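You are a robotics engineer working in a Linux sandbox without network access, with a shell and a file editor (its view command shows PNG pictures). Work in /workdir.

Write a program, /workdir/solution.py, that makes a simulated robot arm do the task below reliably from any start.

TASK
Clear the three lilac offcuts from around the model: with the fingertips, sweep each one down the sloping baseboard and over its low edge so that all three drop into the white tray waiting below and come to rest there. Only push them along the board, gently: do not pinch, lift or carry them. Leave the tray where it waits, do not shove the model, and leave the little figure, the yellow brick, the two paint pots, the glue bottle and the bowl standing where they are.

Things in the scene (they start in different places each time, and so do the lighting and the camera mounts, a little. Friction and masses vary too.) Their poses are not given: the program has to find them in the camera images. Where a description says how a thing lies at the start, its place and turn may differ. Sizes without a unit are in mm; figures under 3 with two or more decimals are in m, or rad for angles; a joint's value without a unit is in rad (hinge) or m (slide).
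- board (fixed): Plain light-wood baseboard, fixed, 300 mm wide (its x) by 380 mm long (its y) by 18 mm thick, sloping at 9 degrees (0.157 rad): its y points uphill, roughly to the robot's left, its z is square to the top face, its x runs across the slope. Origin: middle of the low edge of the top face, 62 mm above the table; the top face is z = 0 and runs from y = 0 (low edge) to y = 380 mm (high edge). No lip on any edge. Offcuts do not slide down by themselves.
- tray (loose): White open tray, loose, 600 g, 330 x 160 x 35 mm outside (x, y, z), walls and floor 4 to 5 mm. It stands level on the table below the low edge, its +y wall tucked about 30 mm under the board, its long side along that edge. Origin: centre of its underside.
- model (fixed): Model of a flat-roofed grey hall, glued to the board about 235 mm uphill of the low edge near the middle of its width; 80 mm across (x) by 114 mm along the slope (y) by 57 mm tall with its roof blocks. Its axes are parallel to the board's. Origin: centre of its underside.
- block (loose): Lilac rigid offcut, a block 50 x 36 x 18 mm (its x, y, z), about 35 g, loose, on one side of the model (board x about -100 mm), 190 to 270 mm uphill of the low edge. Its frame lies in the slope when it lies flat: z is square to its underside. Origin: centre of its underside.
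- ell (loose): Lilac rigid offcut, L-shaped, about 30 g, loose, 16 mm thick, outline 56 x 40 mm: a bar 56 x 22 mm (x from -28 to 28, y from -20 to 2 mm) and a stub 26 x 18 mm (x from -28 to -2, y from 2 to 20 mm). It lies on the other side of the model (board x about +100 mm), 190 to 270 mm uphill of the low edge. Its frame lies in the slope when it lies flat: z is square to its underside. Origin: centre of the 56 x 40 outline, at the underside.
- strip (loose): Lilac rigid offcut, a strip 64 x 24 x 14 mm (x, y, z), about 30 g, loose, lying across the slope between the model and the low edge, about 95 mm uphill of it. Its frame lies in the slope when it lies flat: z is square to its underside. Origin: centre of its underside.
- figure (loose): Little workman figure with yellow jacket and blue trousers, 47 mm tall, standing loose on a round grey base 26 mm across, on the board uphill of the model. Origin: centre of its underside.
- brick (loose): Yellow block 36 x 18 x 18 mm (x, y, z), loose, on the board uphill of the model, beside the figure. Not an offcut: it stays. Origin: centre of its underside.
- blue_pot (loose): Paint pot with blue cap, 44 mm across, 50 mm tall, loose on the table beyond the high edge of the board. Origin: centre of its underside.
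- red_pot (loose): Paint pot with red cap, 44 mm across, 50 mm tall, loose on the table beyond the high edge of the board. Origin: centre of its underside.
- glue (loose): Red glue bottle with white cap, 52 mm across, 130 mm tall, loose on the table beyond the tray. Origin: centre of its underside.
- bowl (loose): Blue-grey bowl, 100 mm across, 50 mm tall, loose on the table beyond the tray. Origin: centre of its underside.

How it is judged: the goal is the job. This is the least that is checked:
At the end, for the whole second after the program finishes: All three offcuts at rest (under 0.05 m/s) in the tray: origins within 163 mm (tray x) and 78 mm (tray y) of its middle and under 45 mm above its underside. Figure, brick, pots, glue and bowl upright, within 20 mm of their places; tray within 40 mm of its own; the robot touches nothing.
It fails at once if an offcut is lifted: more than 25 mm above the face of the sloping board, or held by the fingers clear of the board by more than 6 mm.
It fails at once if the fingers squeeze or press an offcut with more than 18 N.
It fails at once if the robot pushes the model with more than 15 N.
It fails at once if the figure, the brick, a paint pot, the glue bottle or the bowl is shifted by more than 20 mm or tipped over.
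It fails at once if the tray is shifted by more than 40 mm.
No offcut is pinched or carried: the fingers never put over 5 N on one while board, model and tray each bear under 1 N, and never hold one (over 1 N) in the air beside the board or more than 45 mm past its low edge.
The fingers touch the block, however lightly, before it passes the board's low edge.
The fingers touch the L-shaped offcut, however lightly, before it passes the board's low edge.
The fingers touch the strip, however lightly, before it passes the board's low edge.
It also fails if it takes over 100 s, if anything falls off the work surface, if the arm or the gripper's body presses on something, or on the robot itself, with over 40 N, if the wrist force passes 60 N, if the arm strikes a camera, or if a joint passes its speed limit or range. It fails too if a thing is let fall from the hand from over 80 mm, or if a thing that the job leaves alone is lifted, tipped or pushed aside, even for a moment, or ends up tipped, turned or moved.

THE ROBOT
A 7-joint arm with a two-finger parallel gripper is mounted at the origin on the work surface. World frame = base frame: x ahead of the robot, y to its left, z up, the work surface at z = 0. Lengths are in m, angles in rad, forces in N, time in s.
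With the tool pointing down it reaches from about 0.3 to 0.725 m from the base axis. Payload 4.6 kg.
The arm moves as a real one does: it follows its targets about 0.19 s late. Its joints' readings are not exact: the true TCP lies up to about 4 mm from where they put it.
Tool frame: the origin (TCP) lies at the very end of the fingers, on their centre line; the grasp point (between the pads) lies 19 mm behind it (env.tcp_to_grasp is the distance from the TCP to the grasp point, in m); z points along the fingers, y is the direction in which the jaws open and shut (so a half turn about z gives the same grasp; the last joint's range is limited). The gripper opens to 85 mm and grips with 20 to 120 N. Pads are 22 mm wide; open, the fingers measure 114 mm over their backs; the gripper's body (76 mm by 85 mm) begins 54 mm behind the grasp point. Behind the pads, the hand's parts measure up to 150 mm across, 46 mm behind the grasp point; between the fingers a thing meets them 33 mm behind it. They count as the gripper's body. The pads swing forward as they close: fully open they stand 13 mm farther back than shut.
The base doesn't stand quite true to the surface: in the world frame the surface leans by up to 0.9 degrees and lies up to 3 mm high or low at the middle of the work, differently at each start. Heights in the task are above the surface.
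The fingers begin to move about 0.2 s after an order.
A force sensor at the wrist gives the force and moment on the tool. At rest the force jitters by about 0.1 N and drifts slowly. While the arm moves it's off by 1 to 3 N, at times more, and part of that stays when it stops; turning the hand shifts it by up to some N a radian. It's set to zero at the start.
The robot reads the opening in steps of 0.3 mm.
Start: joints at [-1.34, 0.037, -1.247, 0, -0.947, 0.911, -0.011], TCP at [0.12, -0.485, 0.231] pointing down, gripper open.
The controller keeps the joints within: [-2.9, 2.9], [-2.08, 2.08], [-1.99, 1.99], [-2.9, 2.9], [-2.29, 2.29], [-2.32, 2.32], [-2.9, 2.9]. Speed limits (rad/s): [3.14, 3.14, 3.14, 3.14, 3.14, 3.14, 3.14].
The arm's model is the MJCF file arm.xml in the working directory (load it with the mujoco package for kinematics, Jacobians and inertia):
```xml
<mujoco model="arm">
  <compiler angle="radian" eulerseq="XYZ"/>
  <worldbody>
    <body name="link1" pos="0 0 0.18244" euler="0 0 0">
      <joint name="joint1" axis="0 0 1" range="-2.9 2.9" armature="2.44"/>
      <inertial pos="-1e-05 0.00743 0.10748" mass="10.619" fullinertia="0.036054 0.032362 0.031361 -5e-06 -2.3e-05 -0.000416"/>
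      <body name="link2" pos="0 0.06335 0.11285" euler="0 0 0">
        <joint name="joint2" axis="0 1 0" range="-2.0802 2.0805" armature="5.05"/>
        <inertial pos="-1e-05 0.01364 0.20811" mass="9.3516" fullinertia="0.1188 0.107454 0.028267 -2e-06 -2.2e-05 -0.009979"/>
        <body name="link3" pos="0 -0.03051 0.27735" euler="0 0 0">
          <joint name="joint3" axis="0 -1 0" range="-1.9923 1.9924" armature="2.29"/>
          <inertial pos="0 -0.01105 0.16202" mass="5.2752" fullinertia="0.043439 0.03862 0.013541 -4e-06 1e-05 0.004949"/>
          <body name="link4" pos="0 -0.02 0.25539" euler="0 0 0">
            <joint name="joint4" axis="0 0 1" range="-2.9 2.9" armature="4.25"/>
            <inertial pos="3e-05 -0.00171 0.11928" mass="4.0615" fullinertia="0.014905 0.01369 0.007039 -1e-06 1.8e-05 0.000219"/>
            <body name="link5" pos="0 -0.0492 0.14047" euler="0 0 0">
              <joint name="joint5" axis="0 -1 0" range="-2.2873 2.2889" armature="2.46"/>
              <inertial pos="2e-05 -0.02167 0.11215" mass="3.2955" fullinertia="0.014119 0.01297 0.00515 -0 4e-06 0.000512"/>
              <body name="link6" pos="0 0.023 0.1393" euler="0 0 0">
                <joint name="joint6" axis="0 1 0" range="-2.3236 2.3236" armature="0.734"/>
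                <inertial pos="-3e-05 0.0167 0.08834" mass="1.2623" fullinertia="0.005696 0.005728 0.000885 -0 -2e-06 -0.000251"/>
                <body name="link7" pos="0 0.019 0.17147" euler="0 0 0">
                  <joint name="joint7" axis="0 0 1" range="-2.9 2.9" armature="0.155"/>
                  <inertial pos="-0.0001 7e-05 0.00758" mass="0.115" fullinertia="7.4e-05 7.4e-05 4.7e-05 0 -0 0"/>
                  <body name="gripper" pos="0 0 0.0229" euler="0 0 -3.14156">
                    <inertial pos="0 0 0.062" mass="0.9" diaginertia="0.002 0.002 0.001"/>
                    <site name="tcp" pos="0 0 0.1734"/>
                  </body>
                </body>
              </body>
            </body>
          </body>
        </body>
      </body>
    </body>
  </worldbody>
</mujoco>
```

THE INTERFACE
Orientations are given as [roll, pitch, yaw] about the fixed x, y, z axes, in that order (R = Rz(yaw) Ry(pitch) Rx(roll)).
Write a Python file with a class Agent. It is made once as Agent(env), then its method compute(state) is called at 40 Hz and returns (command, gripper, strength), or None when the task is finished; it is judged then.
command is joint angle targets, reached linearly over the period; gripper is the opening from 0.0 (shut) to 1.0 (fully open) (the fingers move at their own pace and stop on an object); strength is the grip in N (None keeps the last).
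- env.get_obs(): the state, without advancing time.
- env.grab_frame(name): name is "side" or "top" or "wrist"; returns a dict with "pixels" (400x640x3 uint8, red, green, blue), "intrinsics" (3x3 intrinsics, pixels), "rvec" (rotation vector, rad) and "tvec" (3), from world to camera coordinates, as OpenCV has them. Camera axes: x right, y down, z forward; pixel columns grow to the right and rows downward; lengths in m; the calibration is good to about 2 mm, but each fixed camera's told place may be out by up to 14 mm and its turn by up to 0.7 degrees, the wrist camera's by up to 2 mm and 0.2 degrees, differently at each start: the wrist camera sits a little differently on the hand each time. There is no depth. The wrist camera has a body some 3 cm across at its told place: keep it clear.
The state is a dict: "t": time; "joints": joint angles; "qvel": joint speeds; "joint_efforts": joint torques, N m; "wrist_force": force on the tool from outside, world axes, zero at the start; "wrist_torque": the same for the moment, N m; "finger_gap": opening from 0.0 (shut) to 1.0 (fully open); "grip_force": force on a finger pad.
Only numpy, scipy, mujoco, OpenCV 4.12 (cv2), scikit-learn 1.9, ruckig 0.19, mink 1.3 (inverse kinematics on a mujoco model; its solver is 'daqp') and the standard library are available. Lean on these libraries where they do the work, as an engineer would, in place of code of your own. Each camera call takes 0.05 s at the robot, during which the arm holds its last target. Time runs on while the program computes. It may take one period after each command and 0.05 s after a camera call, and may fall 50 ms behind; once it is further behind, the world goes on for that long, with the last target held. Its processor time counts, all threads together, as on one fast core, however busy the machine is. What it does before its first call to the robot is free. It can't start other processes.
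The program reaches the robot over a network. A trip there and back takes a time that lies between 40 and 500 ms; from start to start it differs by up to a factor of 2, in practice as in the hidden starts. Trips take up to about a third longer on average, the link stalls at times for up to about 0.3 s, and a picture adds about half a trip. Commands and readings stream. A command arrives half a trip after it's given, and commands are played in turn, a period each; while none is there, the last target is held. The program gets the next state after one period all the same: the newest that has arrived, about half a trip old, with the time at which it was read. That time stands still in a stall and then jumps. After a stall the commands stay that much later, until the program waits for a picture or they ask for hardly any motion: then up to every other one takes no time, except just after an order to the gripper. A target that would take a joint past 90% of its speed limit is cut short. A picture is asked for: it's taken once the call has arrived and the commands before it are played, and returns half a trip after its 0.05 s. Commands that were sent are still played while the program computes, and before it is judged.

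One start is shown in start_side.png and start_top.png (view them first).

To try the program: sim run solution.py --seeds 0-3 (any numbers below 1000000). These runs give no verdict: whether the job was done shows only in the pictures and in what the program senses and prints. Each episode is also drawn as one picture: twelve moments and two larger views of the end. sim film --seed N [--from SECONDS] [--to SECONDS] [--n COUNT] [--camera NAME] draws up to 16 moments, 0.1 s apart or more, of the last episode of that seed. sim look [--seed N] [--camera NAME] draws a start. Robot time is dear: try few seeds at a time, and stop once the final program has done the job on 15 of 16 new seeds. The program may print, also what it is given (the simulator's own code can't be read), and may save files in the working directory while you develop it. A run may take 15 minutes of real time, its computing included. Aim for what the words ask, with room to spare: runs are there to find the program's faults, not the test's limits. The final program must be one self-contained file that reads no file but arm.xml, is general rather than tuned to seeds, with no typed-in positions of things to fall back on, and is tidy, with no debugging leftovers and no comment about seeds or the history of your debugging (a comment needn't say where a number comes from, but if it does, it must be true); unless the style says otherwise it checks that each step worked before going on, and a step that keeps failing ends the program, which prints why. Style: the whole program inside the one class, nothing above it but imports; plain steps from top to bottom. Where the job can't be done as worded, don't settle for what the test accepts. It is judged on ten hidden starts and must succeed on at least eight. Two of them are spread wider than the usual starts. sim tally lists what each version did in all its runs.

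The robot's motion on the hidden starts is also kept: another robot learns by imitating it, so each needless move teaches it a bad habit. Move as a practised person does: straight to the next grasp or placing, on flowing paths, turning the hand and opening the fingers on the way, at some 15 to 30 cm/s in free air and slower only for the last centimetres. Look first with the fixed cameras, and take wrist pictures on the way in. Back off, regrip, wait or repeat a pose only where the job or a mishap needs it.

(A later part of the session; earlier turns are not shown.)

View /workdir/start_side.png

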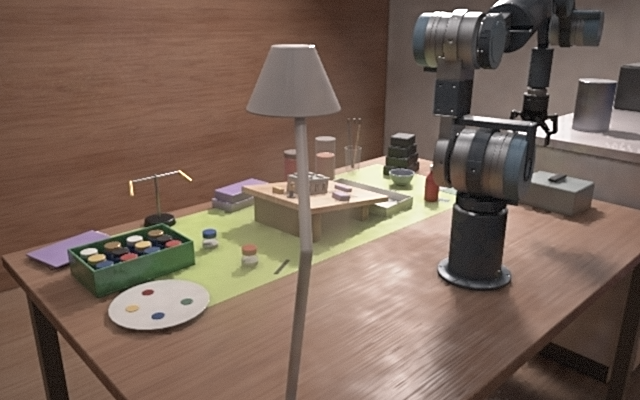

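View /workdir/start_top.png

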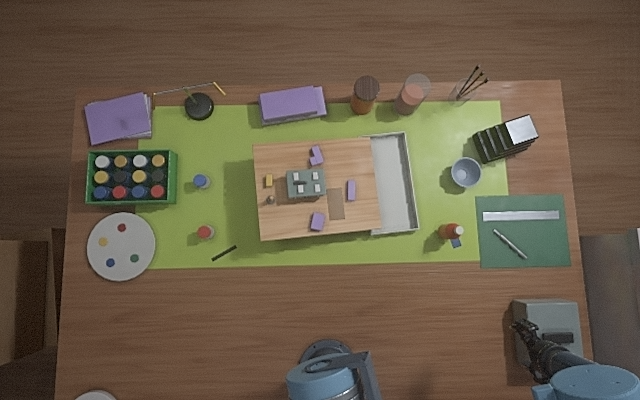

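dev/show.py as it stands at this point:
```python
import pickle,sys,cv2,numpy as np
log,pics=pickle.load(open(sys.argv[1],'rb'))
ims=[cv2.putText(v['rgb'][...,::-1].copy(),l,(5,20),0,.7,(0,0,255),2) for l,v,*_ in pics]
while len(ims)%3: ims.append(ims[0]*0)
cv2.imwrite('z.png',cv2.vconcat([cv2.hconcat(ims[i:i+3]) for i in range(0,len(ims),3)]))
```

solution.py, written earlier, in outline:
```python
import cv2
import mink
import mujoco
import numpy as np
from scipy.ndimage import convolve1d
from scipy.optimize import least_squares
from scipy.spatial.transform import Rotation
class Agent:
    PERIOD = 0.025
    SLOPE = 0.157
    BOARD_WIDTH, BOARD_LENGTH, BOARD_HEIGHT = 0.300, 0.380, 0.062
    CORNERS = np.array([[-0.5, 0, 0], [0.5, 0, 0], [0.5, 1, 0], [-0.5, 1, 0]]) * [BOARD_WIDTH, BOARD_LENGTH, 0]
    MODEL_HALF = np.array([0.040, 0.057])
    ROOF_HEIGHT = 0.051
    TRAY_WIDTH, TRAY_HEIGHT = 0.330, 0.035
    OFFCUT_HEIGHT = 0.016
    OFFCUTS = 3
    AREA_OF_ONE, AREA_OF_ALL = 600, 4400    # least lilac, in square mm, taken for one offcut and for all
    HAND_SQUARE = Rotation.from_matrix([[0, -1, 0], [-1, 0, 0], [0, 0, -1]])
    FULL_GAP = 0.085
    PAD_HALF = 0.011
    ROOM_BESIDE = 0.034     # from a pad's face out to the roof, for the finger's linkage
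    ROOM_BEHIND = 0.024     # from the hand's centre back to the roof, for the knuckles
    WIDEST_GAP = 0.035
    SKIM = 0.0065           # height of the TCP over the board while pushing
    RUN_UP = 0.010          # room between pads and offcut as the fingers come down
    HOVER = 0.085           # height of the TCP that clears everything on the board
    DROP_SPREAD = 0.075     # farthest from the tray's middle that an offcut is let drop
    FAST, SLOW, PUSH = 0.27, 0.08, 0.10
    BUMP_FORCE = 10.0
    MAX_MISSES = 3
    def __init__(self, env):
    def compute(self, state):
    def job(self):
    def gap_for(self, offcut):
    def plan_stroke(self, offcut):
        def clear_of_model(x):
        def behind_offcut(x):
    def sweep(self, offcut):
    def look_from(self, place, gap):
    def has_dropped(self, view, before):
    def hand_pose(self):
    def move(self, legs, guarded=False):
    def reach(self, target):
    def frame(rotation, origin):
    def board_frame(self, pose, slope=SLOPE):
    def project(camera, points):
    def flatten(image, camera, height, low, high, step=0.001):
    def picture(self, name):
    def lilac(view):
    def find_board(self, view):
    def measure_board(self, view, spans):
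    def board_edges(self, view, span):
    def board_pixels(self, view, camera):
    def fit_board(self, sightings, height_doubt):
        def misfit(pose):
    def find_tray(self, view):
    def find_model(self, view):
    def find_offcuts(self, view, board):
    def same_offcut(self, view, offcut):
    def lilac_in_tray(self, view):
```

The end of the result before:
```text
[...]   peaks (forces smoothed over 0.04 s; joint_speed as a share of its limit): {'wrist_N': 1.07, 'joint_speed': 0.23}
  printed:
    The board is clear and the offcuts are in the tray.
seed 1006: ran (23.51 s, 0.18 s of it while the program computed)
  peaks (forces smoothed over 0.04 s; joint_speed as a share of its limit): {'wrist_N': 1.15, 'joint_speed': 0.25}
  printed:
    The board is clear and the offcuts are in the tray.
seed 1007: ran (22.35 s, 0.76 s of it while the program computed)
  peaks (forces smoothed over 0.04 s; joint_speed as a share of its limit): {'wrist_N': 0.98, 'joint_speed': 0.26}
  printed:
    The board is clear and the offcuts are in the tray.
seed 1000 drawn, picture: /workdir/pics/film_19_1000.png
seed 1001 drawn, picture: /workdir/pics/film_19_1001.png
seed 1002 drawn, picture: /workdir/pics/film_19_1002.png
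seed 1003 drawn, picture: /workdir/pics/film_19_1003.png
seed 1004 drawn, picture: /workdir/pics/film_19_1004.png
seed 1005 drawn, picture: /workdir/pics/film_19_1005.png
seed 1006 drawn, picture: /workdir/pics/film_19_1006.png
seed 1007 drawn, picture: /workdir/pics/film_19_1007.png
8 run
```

```bash
cd /workdir; sim run solution.py --seeds 1008-1015 | grep -v drawn; python - <<'E'
import cv2,glob
ims=[]
for s in range(1000,1016):
    a=cv2.imread(glob.glob(f'pics/film_*_{s}.png')[0]); h=a.shape[0]
    w=a[675:,:600]; t=a[675:,600:][60:300,100:580]
    ims.append(cv2.putText(cv2.hconcat([cv2.resize(w,(400,300),interpolation=cv2.INTER_AREA),cv2.resize(t,(600,300),interpolation=cv2.INTER_CUBIC)]),str(s),(405,25),0,.8,(0,255,255),2))
for k,n in enumerate(('z.png','z2.png')): cv2.imwrite(n,cv2.vconcat([cv2.hconcat(ims[i:i+2]) for i in range(8*k,8*k+8,2)]))
E
sim tally
```

View /workdir/z.png

View /workdir/z2.png

```text
seed 1008: ran (22.72 s, 0.26 s of it while the program computed)
  peaks (forces smoothed over 0.04 s; joint_speed as a share of its limit): {'wrist_N': 1.22, 'joint_speed': 0.2}
  printed:
    The board is clear and the offcuts are in the tray.
seed 1009: ran (20.97 s, 0.34 s of it while the program computed)
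  peaks (forces smoothed over 0.04 s; joint_speed as a share of its limit): {'wrist_N': 0.95, 'joint_speed': 0.22}
  printed:
    The board is clear and the offcuts are in the tray.
seed 1010: ran (27.99 s, 0.25 s of it while the program computed)
  peaks (forces smoothed over 0.04 s; joint_speed as a share of its limit): {'wrist_N': 20.68, 'joint_speed': 0.28}
  printed:
    The fingers met something firm: rising clear.
    No new offcut in the tray: looking over the board again.
    The board is clear and the offcuts are in the tray.
seed 1011: ran (22.49 s, 0.38 s of it while the program computed)
  peaks (forces smoothed over 0.04 s; joint_speed as a share of its limit): {'wrist_N': 0.92, 'joint_speed': 0.3}
  printed:
    The board is clear and the offcuts are in the tray.
seed 1012: ran (22.87 s, 0.21 s of it while the program computed)
  peaks (forces smoothed over 0.04 s; joint_speed as a share of its limit): {'wrist_N': 1.02, 'joint_speed': 0.24}
  printed:
    The board is clear and the offcuts are in the tray.
seed 1013: ran (21.99 s, 0.35 s of it while the program computed)
  peaks (forces smoothed over 0.04 s; joint_speed as a share of its limit): {'wrist_N': 0.99, 'joint_speed': 0.22}
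  printed:
    The board is clear and the offcuts are in the tray.
seed 1014: ran (23.17 s, 0.36 s of it while the program computed)
  peaks (forces smoothed over 0.04 s; joint_speed as a share of its limit): {'wrist_N': 0.97, 'joint_speed': 0.22}
  printed:
    The board is clear and the offcuts are in the tray.
seed 1015: ran (21.62 s, 0.28 s of it while the program computed)
  peaks (forces smoothed over 0.04 s; joint_speed as a share of its limit): {'wrist_N': 1.04, 'joint_speed': 0.31}
  printed:
    The board is clear and the offcuts are in the tray.
8 run
version 1, dev/p0.py: 1 runs, on seeds 0; peak wrist force 0 N, highest fall 0 mm, largest shift of a thing to be left alone 0 mm
version 2, dev/probe.py: 1 runs, on seeds 0; peak wrist force 35 N, highest fall 0 mm, largest shift of a thing to be left alone 0 mm
version 3, dev/logged.py: 4 runs, on seeds 3,12,18,38; peak wrist force 1 N, highest fall 26 mm, largest shift of a thing to be left alone 0 mm
version 4, dev/touch.py: 3 runs, on seeds 44-46; peak wrist force 26 N, highest fall 23 mm, largest shift of a thing to be left alone 0 mm
version 5, dev/miss.py: 1 runs, on seeds 30; peak wrist force 1 N, highest fall 18 mm, largest shift of a thing to be left alone 0 mm
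version 6, dev/miss.py: 1 runs, on seeds 26; peak wrist force 1 N, highest fall 17 mm, largest shift of a thing to be left alone 0 mm
version 7, solution.py as it stands: 16 runs, on seeds 1000-1015; peak wrist force 21 N, highest fall 28 mm, largest shift of a thing to be left alone 0 mm
```

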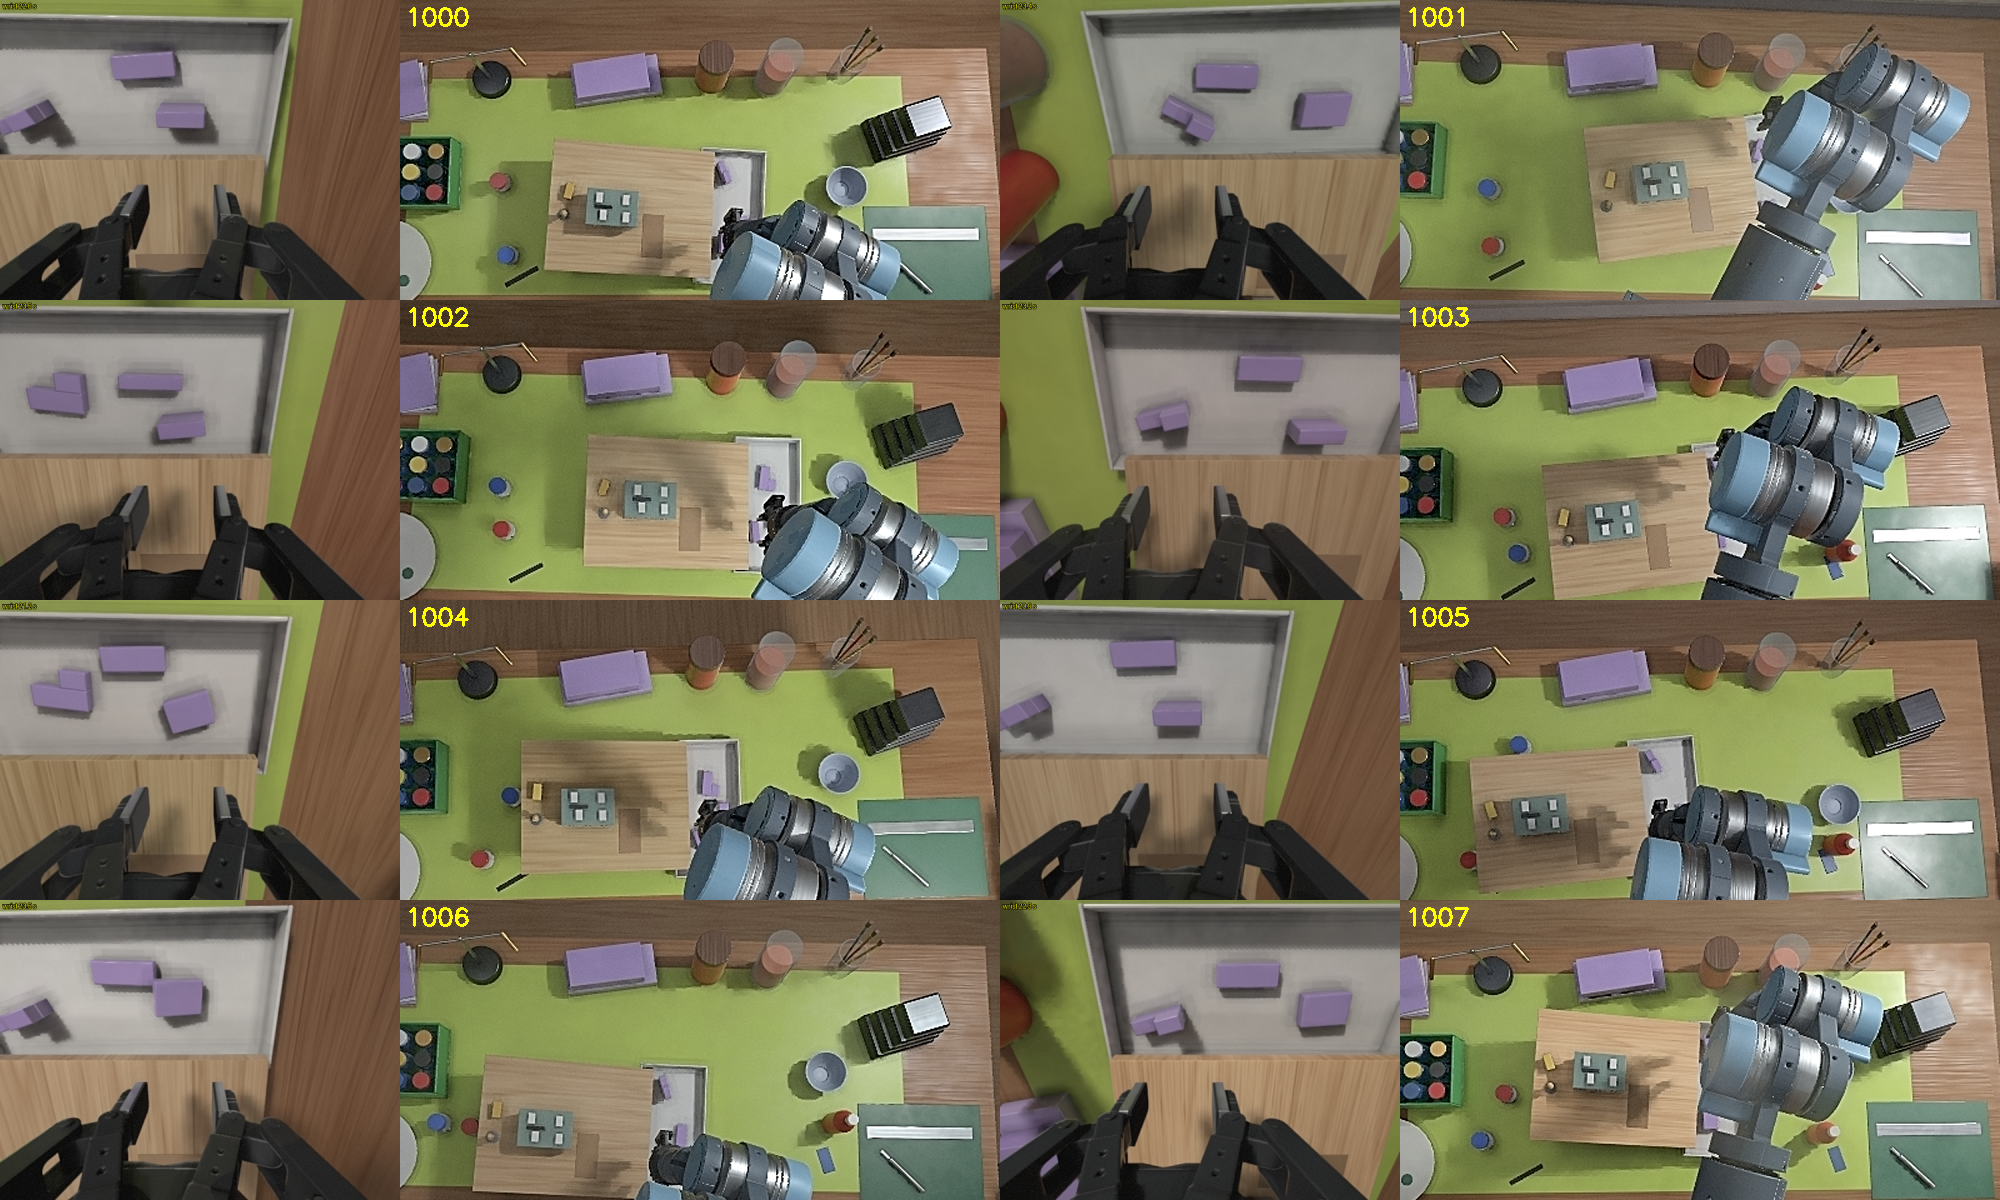

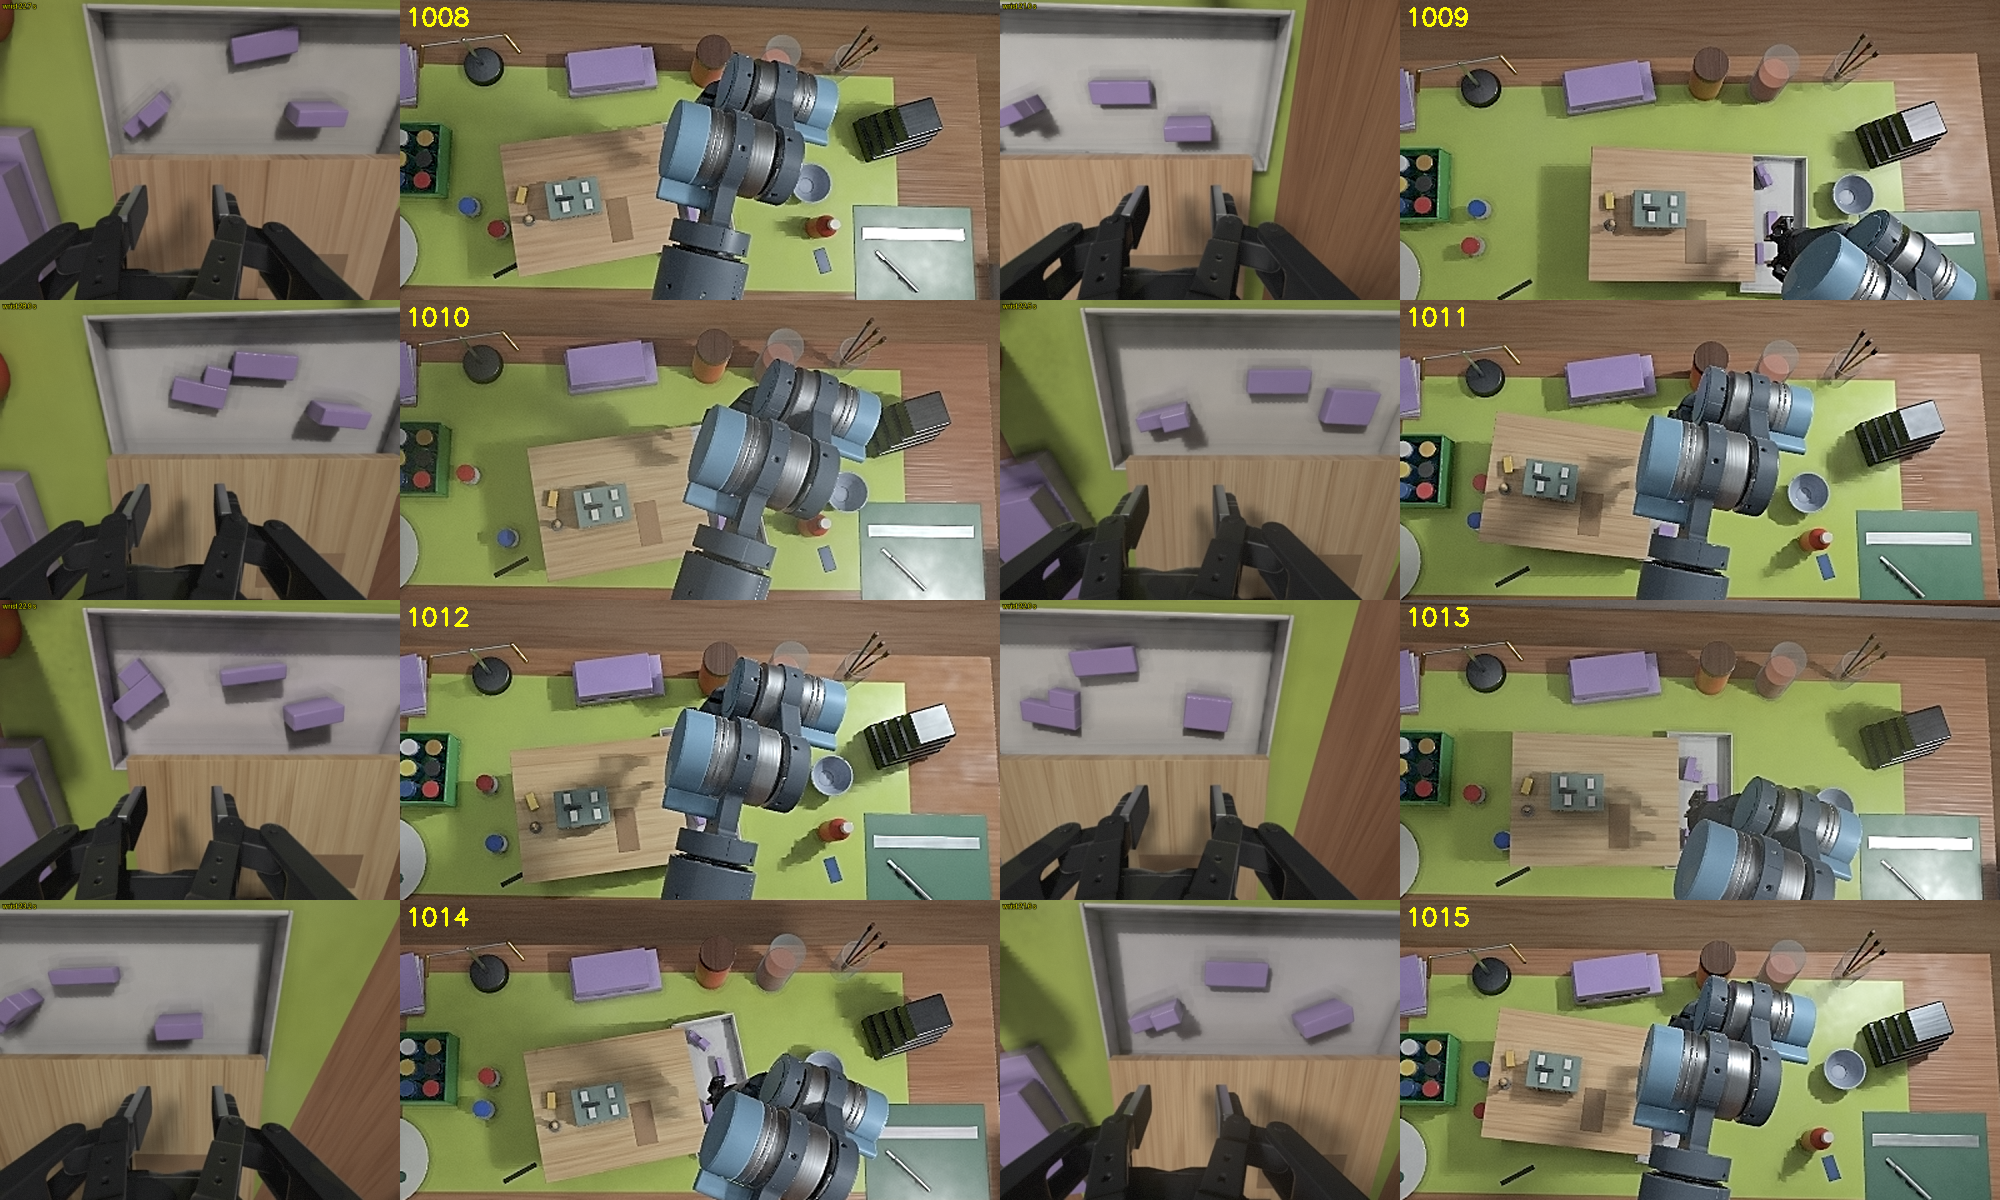

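```bash
cd /workdir; cat solution.py dev/log_tail.py > dev/logged.py; sim run dev/logged.py --seeds 1010; python dev/show.py $(ls dev/run_*.pkl|tail -1)
cat > dev/trace.py <<'E'
import sys,glob,pickle; sys.path.insert(0,'.')
from solution import *
np.set_printoptions(precision=1,suppress=True,linewidth=200)
log,pics=pickle.load(open(sorted(glob.glob('dev/run_*.pkl'))[-1],'rb'))
class E:
    def get_obs(s): return log[0][0]
a=Agent(E())
F=np.array([l[0]['wrist_force'] for l in log]); i=np.linalg.norm(F,axis=1).argmax()
for s,q,b in log[max(i-25,0):i+14]:
    a.board=b; a.arm.update(q); c=a.hand_pose(); a.arm.update(np.array(s['joints'])); m=a.hand_pose(); R=a.board_frame(b)[:3,:3]
    print(round(s['t'],2),c[:3]*1e3,m[:3]*1e3,R.T@s['wrist_force'],R.T@s['wrist_torque']*10,round(s['finger_gap']*85,1),round(s['grip_force'],1))
E
python dev/trace.py
```

View /workdir/z.png

```text
seed 1010: ran (27.99 s, 0.25 s of it while the program computed)
  peaks (forces smoothed over 0.04 s; joint_speed as a share of its limit): {'wrist_N': 20.68, 'joint_speed': 0.28}
  printed:
    t 6.7 at [-11.  94.] area 1772 gap 35 start [-11. 134.] end [-11.  12.] model [-11. 239.] board [561.1, -122.5, 63.0, 195.3, -3.3, -4.4] edges 114 F 2.0 grip 0.11
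       tray area 0 1706 fresh 1706
    The fingers met something firm: rising clear.
    t 11.3 at [-98. 199.] area 2190 gap 35 start [-98. 246.] end [-83.  12.] model [ -7. 231.] board [559.3, -122.8, 62.2, 193.3, 3.2, -32.6] edges 42 F 25.3 grip 8.98
       tray area 1706 0 fresh 0
    No new offcut in the tray: looking over the board again.
    t 18.3 at [-94. 146.] area 2086 gap 34 start [-100.  190.] end [-83.  12.] model [ -9. 239.] board [560.1, -122.7, 62.6, 194.3, 0.5, -17.7] edges 43 F 2.5 grip 0.07
       tray area 1706 3459 fresh 1736
    t 25.6 at [106. 262.] area 2095 gap 35 start [106. 315.] end [67. 12.] model [ -9. 241.] board [560.8, -122.4, 63.5, 195.7, 1.0, -0.1] edges 65 F 2.4 grip 0.25
       tray area 3478 5659 fresh 2224
    The board is clear and the offcuts are in the tray.
    1799219008806
seed 1010 drawn, picture: /workdir/pics/film_28_1010.png
1 run
9.89 [-98.5 229.5   6.5] [-98.4 245.1  49.2] [-0.5  0.8  0.1] [-1.   0.2 -0. ] 34.6 0.0
9.92 [-98.5 227.    6.5] [-98.5 245.3  45.1] [-0.8  0.3 -0.3] [-1.   0.1  0. ] 34.9 0.0
9.94 [-98.5 224.5   6.5] [-98.6 245.5  41.2] [-0.8  1.   0. ] [-1.1  0.2 -0.1] 34.9 0.0
9.97 [-98.5 222.    6.5] [-98.7 245.7  37.5] [-1.   1.   0.4] [-1.   0.1  0.1] 34.9 0.0
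9.99 [-98.5 219.5   6.5] [-98.7 245.8  34.1] [-1.7  0.5  1.3] [-1.   0.1 -0. ] 34.9 0.0
10.02 [-98.5 217.    6.5] [-98.7 245.9  30.9] [-0.4  0.3  0.7] [-1.  0. -0.] 34.9 0.0
10.04 [-98.5 214.5   6.5] [-98.6 246.   27.8] [-0.8  0.8  0.2] [-1.   0.2  0.1] 34.9 0.0
10.07 [-98.5 212.    6.5] [-98.6 245.9  24.1] [-0.4  0.1  0.3] [-0.9  0.2 -0. ] 34.9 0.0
10.1 [-98.5 209.5   6.5] [-98.6 245.8  21.6] [-0.2  0.3 -0.1] [-1.   0.1 -0.1] 34.9 0.0
10.12 [-98.5 207.    6.5] [-98.5 245.5  19.3] [ 0.3 -0.2  0.3] [-0.9  0.1 -0.1] 34.9 0.0
10.15 [-98.5 204.5   6.5] [-98.5 245.1  17.2] [0.3 0.4 0.5] [-0.9  0.  -0. ] 34.9 0.0
10.18 [-98.5 202.    6.5] [-98.5 244.7  15.4] [0.3 0.7 0.2] [-0.8  0.   0.1] 34.9 0.0
10.19 [-98.5 199.5   6.5] [-98.5 244.2  14.3] [-0.2  0.4  0.1] [-0.7  0.1  0. ] 34.9 0.0
10.22 [-98.5 197.    6.5] [-98.5 243.3  12.8] [0.4 0.1 0.5] [-0.9  0.2  0.1] 34.9 0.0
10.24 [-98.5 194.5   6.5] [-98.5 242.2  11.6] [0.2 0.7 0.8] [-0.8  0.1  0. ] 34.9 0.0
10.27 [-98.5 192.    6.5] [-98.5 240.8  10.6] [0.2 0.6 0. ] [-0.8  0.2  0. ] 34.9 0.0
10.28 [-98.5 189.5   6.5] [-98.5 239.7  10. ] [0.2 0.8 1. ] [-0.8  0.1 -0.1] 34.9 0.0
10.31 [-98.5 187.    6.5] [-98.5 238.    9.3] [-0.4  0.5  0.5] [-0.9  0.2  0.1] 34.9 0.0
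10.33 [-98.5 184.5   6.5] [-98.4 236.1   8.7] [0.1 1.2 1. ] [-1.   0.2  0. ] 34.9 0.0
10.36 [-98.5 182.    6.5] [-98.4 234.1   8.2] [0.2 1.4 0.3] [-1.   0.1  0.1] 34.9 0.0
10.38 [-98.5 179.5   6.5] [-98.4 231.9   7.9] [ 0.4  1.5 -0.1] [-0.7  0.4 -0. ] 34.9 0.1
10.43 [-98.5 177.    6.5] [-98.3 228.2   7.5] [-0.3  0.4  0.3] [-1.   0.1  0. ] 34.9 0.0
10.45 [-98.5 174.5   6.5] [-98.3 225.8   7.3] [-0.8  0.1  0.2] [-1.   0.2  0.1] 34.9 0.0
10.47 [-98.5 172.    6.5] [-98.2 223.4   7. ] [-0.7  0.5  0.2] [-0.8  0.3  0. ] 34.9 0.1
10.5 [-98.5 172.    6.5] [-98.2 221.1   6.8] [-0.1 13.4 13.8] [23.6  3.6 -2.5] 34.9 6.9
10.51 [-98.5 172.    6.5] [-98.2 220.4   6.8] [-0.3 17.7 17.9] [31.5  4.5 -3.3] 34.9 9.0
10.53 [-98.5 172.    6.6] [-98.1 218.3   6.8] [ 0.4 15.5 16.4] [27.   3.5 -2.8] 34.9 7.8
10.56 [-98.5 172.    6.9] [-98.1 216.1   6.8] [-0.4 13.6 14.7] [24.3  3.4 -2.6] 34.9 7.1
10.58 [-98.5 172.    7.5] [-98.  213.8   6.8] [ 0.1 14.2 16. ] [27.2  3.5 -2.8] 34.9 7.8
10.61 [-98.5 172.    8.5] [-98.  211.5   6.8] [ 0.4 14.6 15.8] [26.6  3.2 -2.7] 34.9 7.7
10.64 [-98.5 172.   10. ] [-97.9 208.2   6.8] [-0.  13.4 15.7] [26.3  3.1 -2.8] 34.9 7.6
10.67 [-98.5 172.   12.1] [-97.9 205.8   6.7] [-0.2 14.4 15.5] [26.4  3.  -2.7] 34.9 7.6
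10.69 [-98.5 172.   14.7] [-97.9 203.3   6.7] [-0.8 14.  15.7] [26.3  2.9 -2.9] 34.9 7.6
10.72 [-98.5 172.   18. ] [-97.9 200.8   6.7] [-1.  13.7 15.7] [26.1  2.7 -2.8] 34.9 7.6
10.73 [-98.5 172.   21.7] [-97.9 199.2   6.7] [-0.6 14.2 15.2] [26.1  2.8 -2.8] 34.9 7.5
10.76 [-98.5 172.   25.8] [-97.9 196.7   6.7] [-0.  14.1 15.4] [26.   2.7 -2.7] 34.9 7.5
10.78 [-98.5 172.   30.3] [-97.9 194.3   6.7] [ 0.3 13.9 14.4] [25.6  2.7 -2.7] 34.9 7.5
10.81 [-98.5 172.   34.9] [-97.9 191.8   6.7] [ 0.2 14.1 15. ] [25.5  2.6 -2.8] 34.9 7.4
10.83 [-98.5 172.   39.6] [-97.9 189.4   6.7] [-0.3 14.2 14.5] [25.6  2.6 -2.7] 34.9 7.4
```

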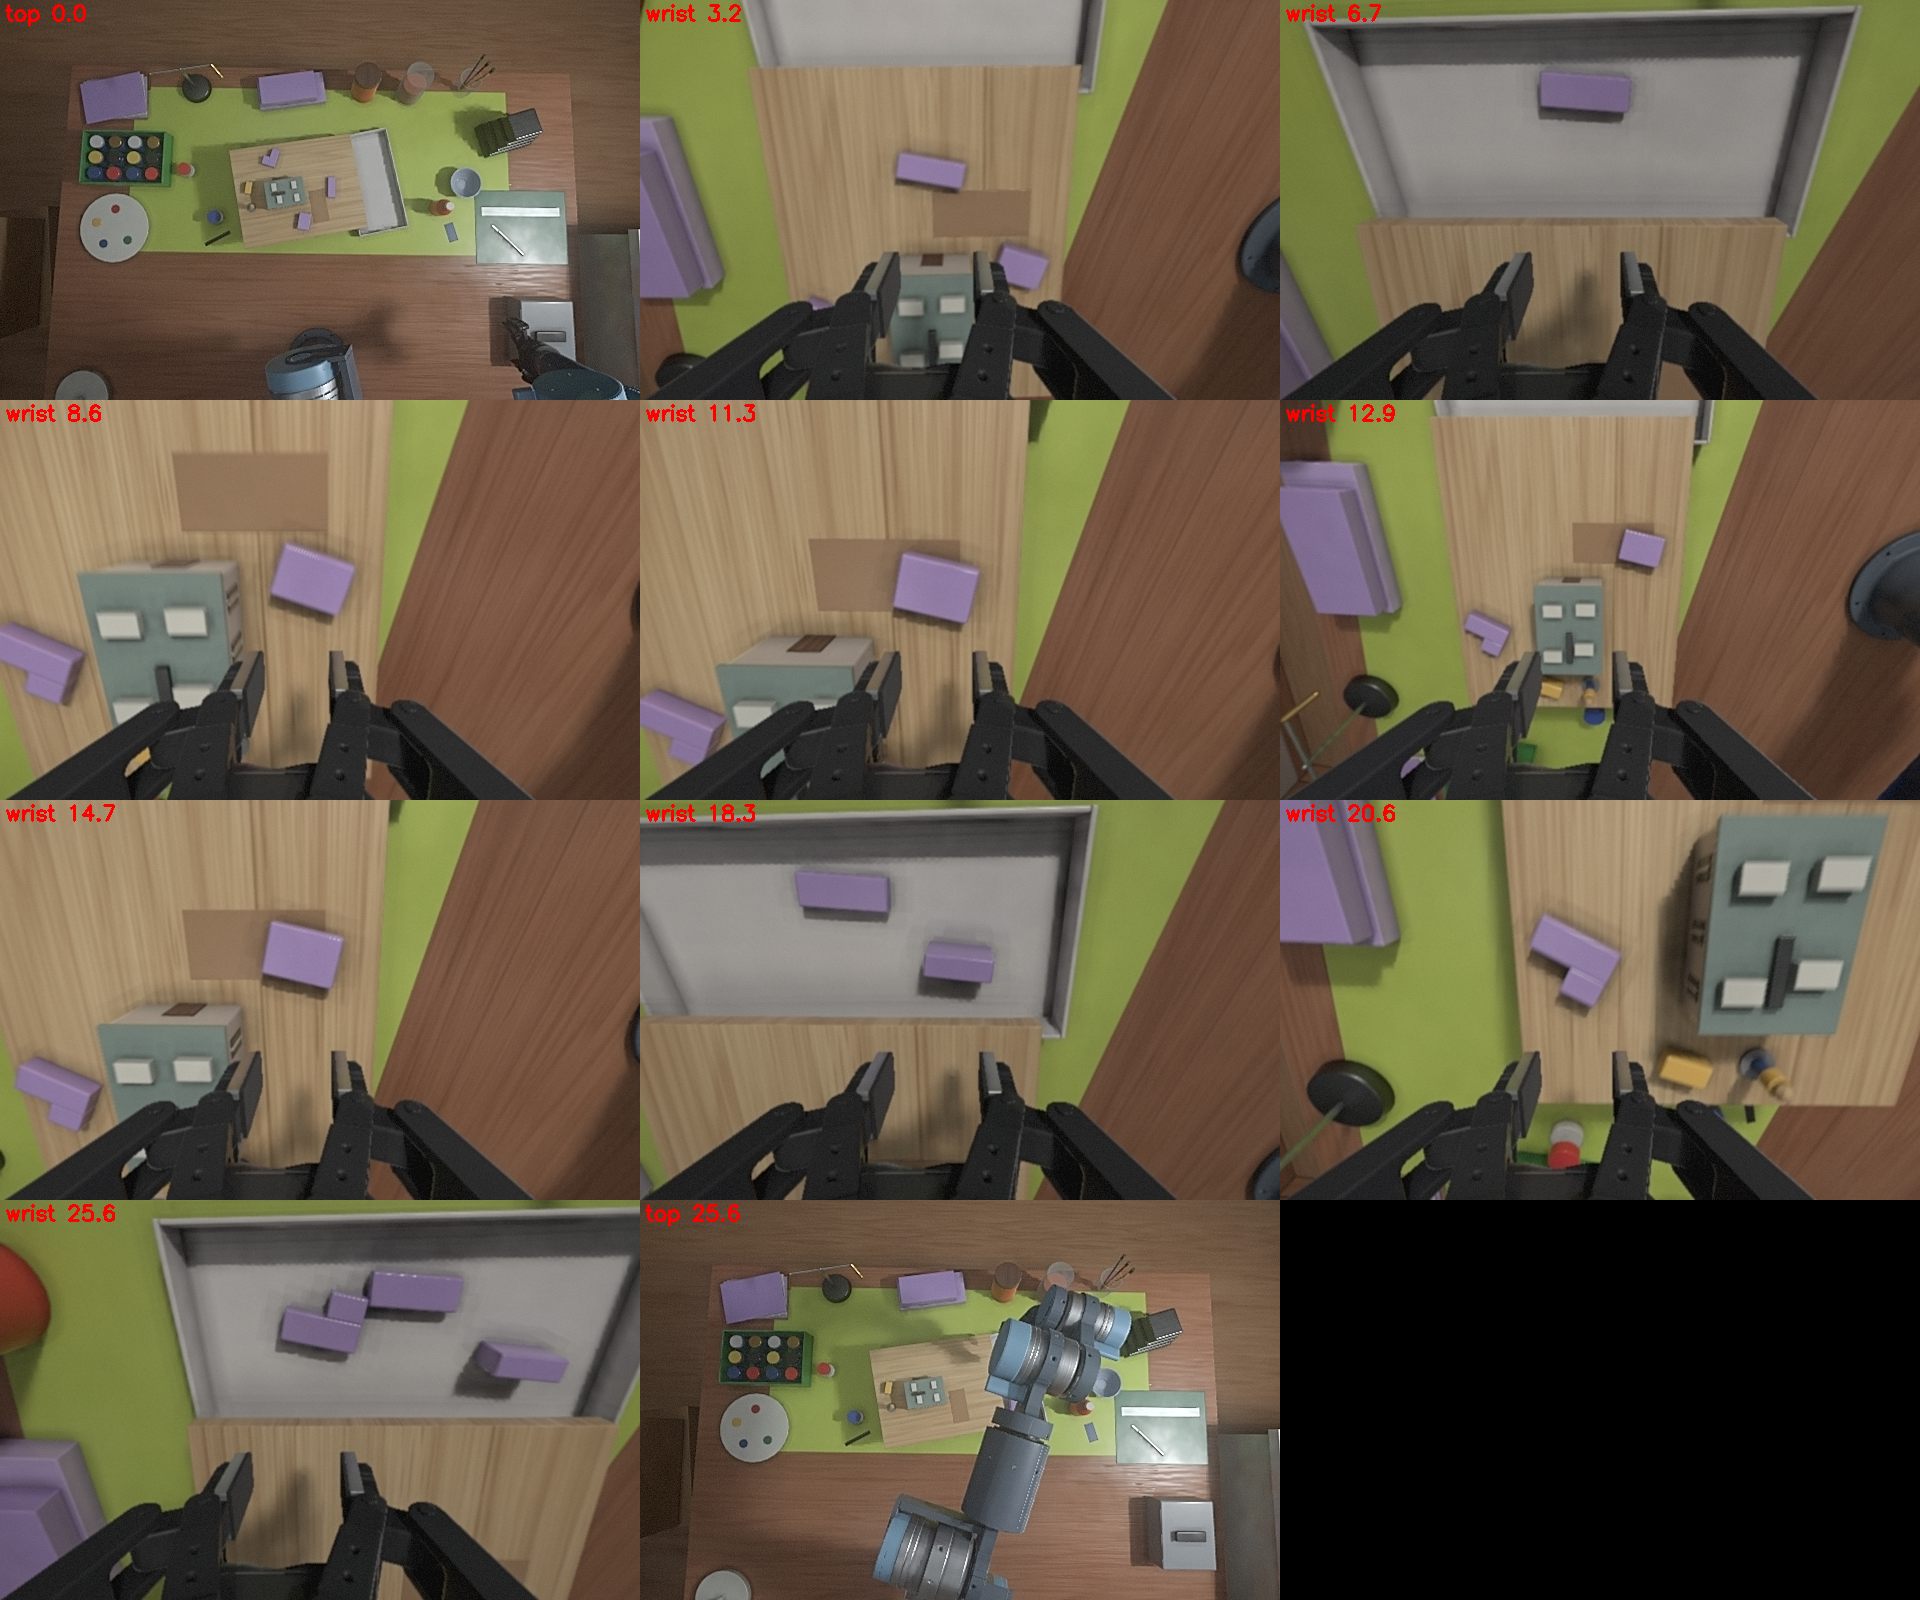

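```bash
cd /workdir; sim film --seed 1010 --from 10.2 --to 11.3 --n 12 --camera wrist | tee /tmp/f; cp $(grep -o '/workdir/.*png' /tmp/f) z2.png
cat > dev/trace2.py <<'E'
import sys,glob,pickle; sys.path.insert(0,'.')
from solution import *
np.set_printoptions(precision=2,suppress=True,linewidth=220)
for f in sorted(glob.glob('dev/run_*.pkl')):
    log,pics=pickle.load(open(f,'rb'))
    class E:
        def get_obs(s): return log[0][0]
    a=Agent(E()); R=[]
    for s,q,b in log:
        a.board=b; a.arm.update(np.array(s['joints'])); m=a.hand_pose()*1e3
        R.append([s['t'],*m[:3],s['grip_force'],*(a.board_frame(b)[:3,:3].T@s['wrist_force'])])
    R=np.array(R); k=(R[:,1]<-60)&(R[:,3]<12)&(R[:,0]<23)
    print(f[-9:-4],np.array([R[k&(abs(R[:,2]-y)<10),4].max(initial=0) for y in range(290,0,-20)]), np.median(R[k,3]).round(2))
k=(R[:,0]>10.8)&(R[:,0]<12); print(R[k])
E
python dev/trace2.py
```

View /workdir/z2.png

```text
picture: /workdir/pics/part_1_1010.png
20167 [0.   0.02 0.02 0.02 0.01 0.01 0.01 0.01 0.02 0.02 0.02 0.02 0.02 0.02 0.  ] 6.52
80500 [0.   0.22 0.04 0.03 0.03 0.03 0.03 0.03 0.03 0.03 0.03 0.03 0.03 0.02 0.  ] 6.53
24261 [0.   0.   0.05 0.06 0.02 0.02 0.02 0.01 0.01 0.01 0.01 0.01 0.01 0.01 0.  ] 6.53
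61147 [0.06 0.17 0.04 0.04 0.04 0.04 0.04 0.04 0.03 0.03 0.03 0.03 0.03 0.03 0.  ] 6.57
88886 [0.   0.   0.   0.06 0.03 0.02 0.04 0.02 0.02 0.02 0.02 0.02 0.02 0.02 0.  ] 6.51
88936 [0.09 0.03 0.06 0.02 0.03 0.03 0.03 0.03 0.03 0.03 0.03 0.03 0.03 0.03 0.  ] 6.52
67310 [0.   0.   0.02 0.01 0.01 0.01 0.01 0.01 0.01 0.01 0.04 0.01 0.01 0.01 0.  ] 6.51
40233 [0.3  0.06 0.02 0.02 0.02 0.02 0.02 0.09 0.02 0.02 0.02 0.02 0.02 0.02 0.  ] 8.52
08806 [0.   0.   0.   8.98 7.8  7.55 0.78 0.02 0.02 0.01 0.01 0.02 0.01 0.02 0.  ] 8.52
[[ 10.81 -97.87 191.81   6.67   7.4    0.21  14.11  15.  ]
 [ 10.83 -97.86 189.35   6.66   7.44  -0.26  14.17  14.48]
 [ 10.84 -97.86 188.53   6.65   7.36   0.32  14.25  14.41]
 [ 10.87 -97.86 186.1    6.64   7.39   0.23  13.58  15.08]
 [ 10.89 -97.86 183.84   6.62   7.51   0.38  13.48  15.68]
 [ 10.92 -97.86 181.85   6.62   7.22  -0.36  13.14  14.99]
 [ 10.94 -97.85 180.15   6.63   6.3    0.26  10.97  12.71]
 [ 11.   -97.93 176.92   6.76   0.78   0.26   2.05   1.84]
 [ 11.03 -98.09 175.7    6.97   0.     0.27  -0.33   0.14]
 [ 11.05 -98.32 174.68   7.45   0.     0.07  -0.8   -0.44]
 [ 11.07 -98.48 173.85   8.32   0.01  -0.57  -0.78  -0.53]
 [ 11.1  -98.49 173.21   9.54   0.    -0.03  -0.45  -0.25]
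 [ 11.12 -98.43 172.75  11.2    0.    -0.15   0.02  -0.53]
 [ 11.15 -98.39 172.47  13.32   0.01  -0.29  -0.43  -0.12]
 [ 11.18 -98.39 172.29  15.89   0.01  -0.17  -0.54  -0.12]
 [ 11.18 -98.4  172.24  16.83   0.01  -0.13  -0.17   0.48]
 [ 11.21 -98.43 172.15  19.85   0.01  -0.4   -0.51   0.21]
 [ 11.23 -98.43 172.07  23.14   0.    -0.16   0.1    0.31]
 [ 11.26 -98.41 172.    26.68   0.    -0.55   0.48  -0.53]
 [ 11.28 -98.37 171.93  30.46   0.     0.    -0.24  -0.19]
 [ 11.82 -98.5  171.86  83.83   0.    -0.51   0.05   0.29]
 [ 11.84 -98.53 171.88  84.03   0.    -0.32   0.02   0.24]
 [ 11.85 -98.54 171.89  84.09   0.    -0.23  -0.11   0.14]
 [ 11.87 -98.56 171.9   84.2    0.    -0.44   0.05   0.11]
 [ 11.89 -98.57 171.92  84.33   0.    -0.14   0.24   0.22]
 [ 11.92 -98.59 171.94  84.43   0.    -0.26   0.3    0.3 ]
 [ 11.93 -98.59 171.94  84.49   0.    -0.02   0.18   0.11]
 [ 11.93 -98.59 171.94  84.49   0.    -0.02   0.18   0.11]
 [ 11.93 -98.59 171.94  84.49   0.    -0.02   0.18   0.11]
 [ 11.93 -98.59 171.94  84.49   0.    -0.02   0.18   0.11]
 [ 11.93 -98.59 171.94  84.49   0.    -0.02   0.18   0.11]
 [ 11.93 -98.59 171.94  84.49   0.    -0.02   0.18   0.11]]
```

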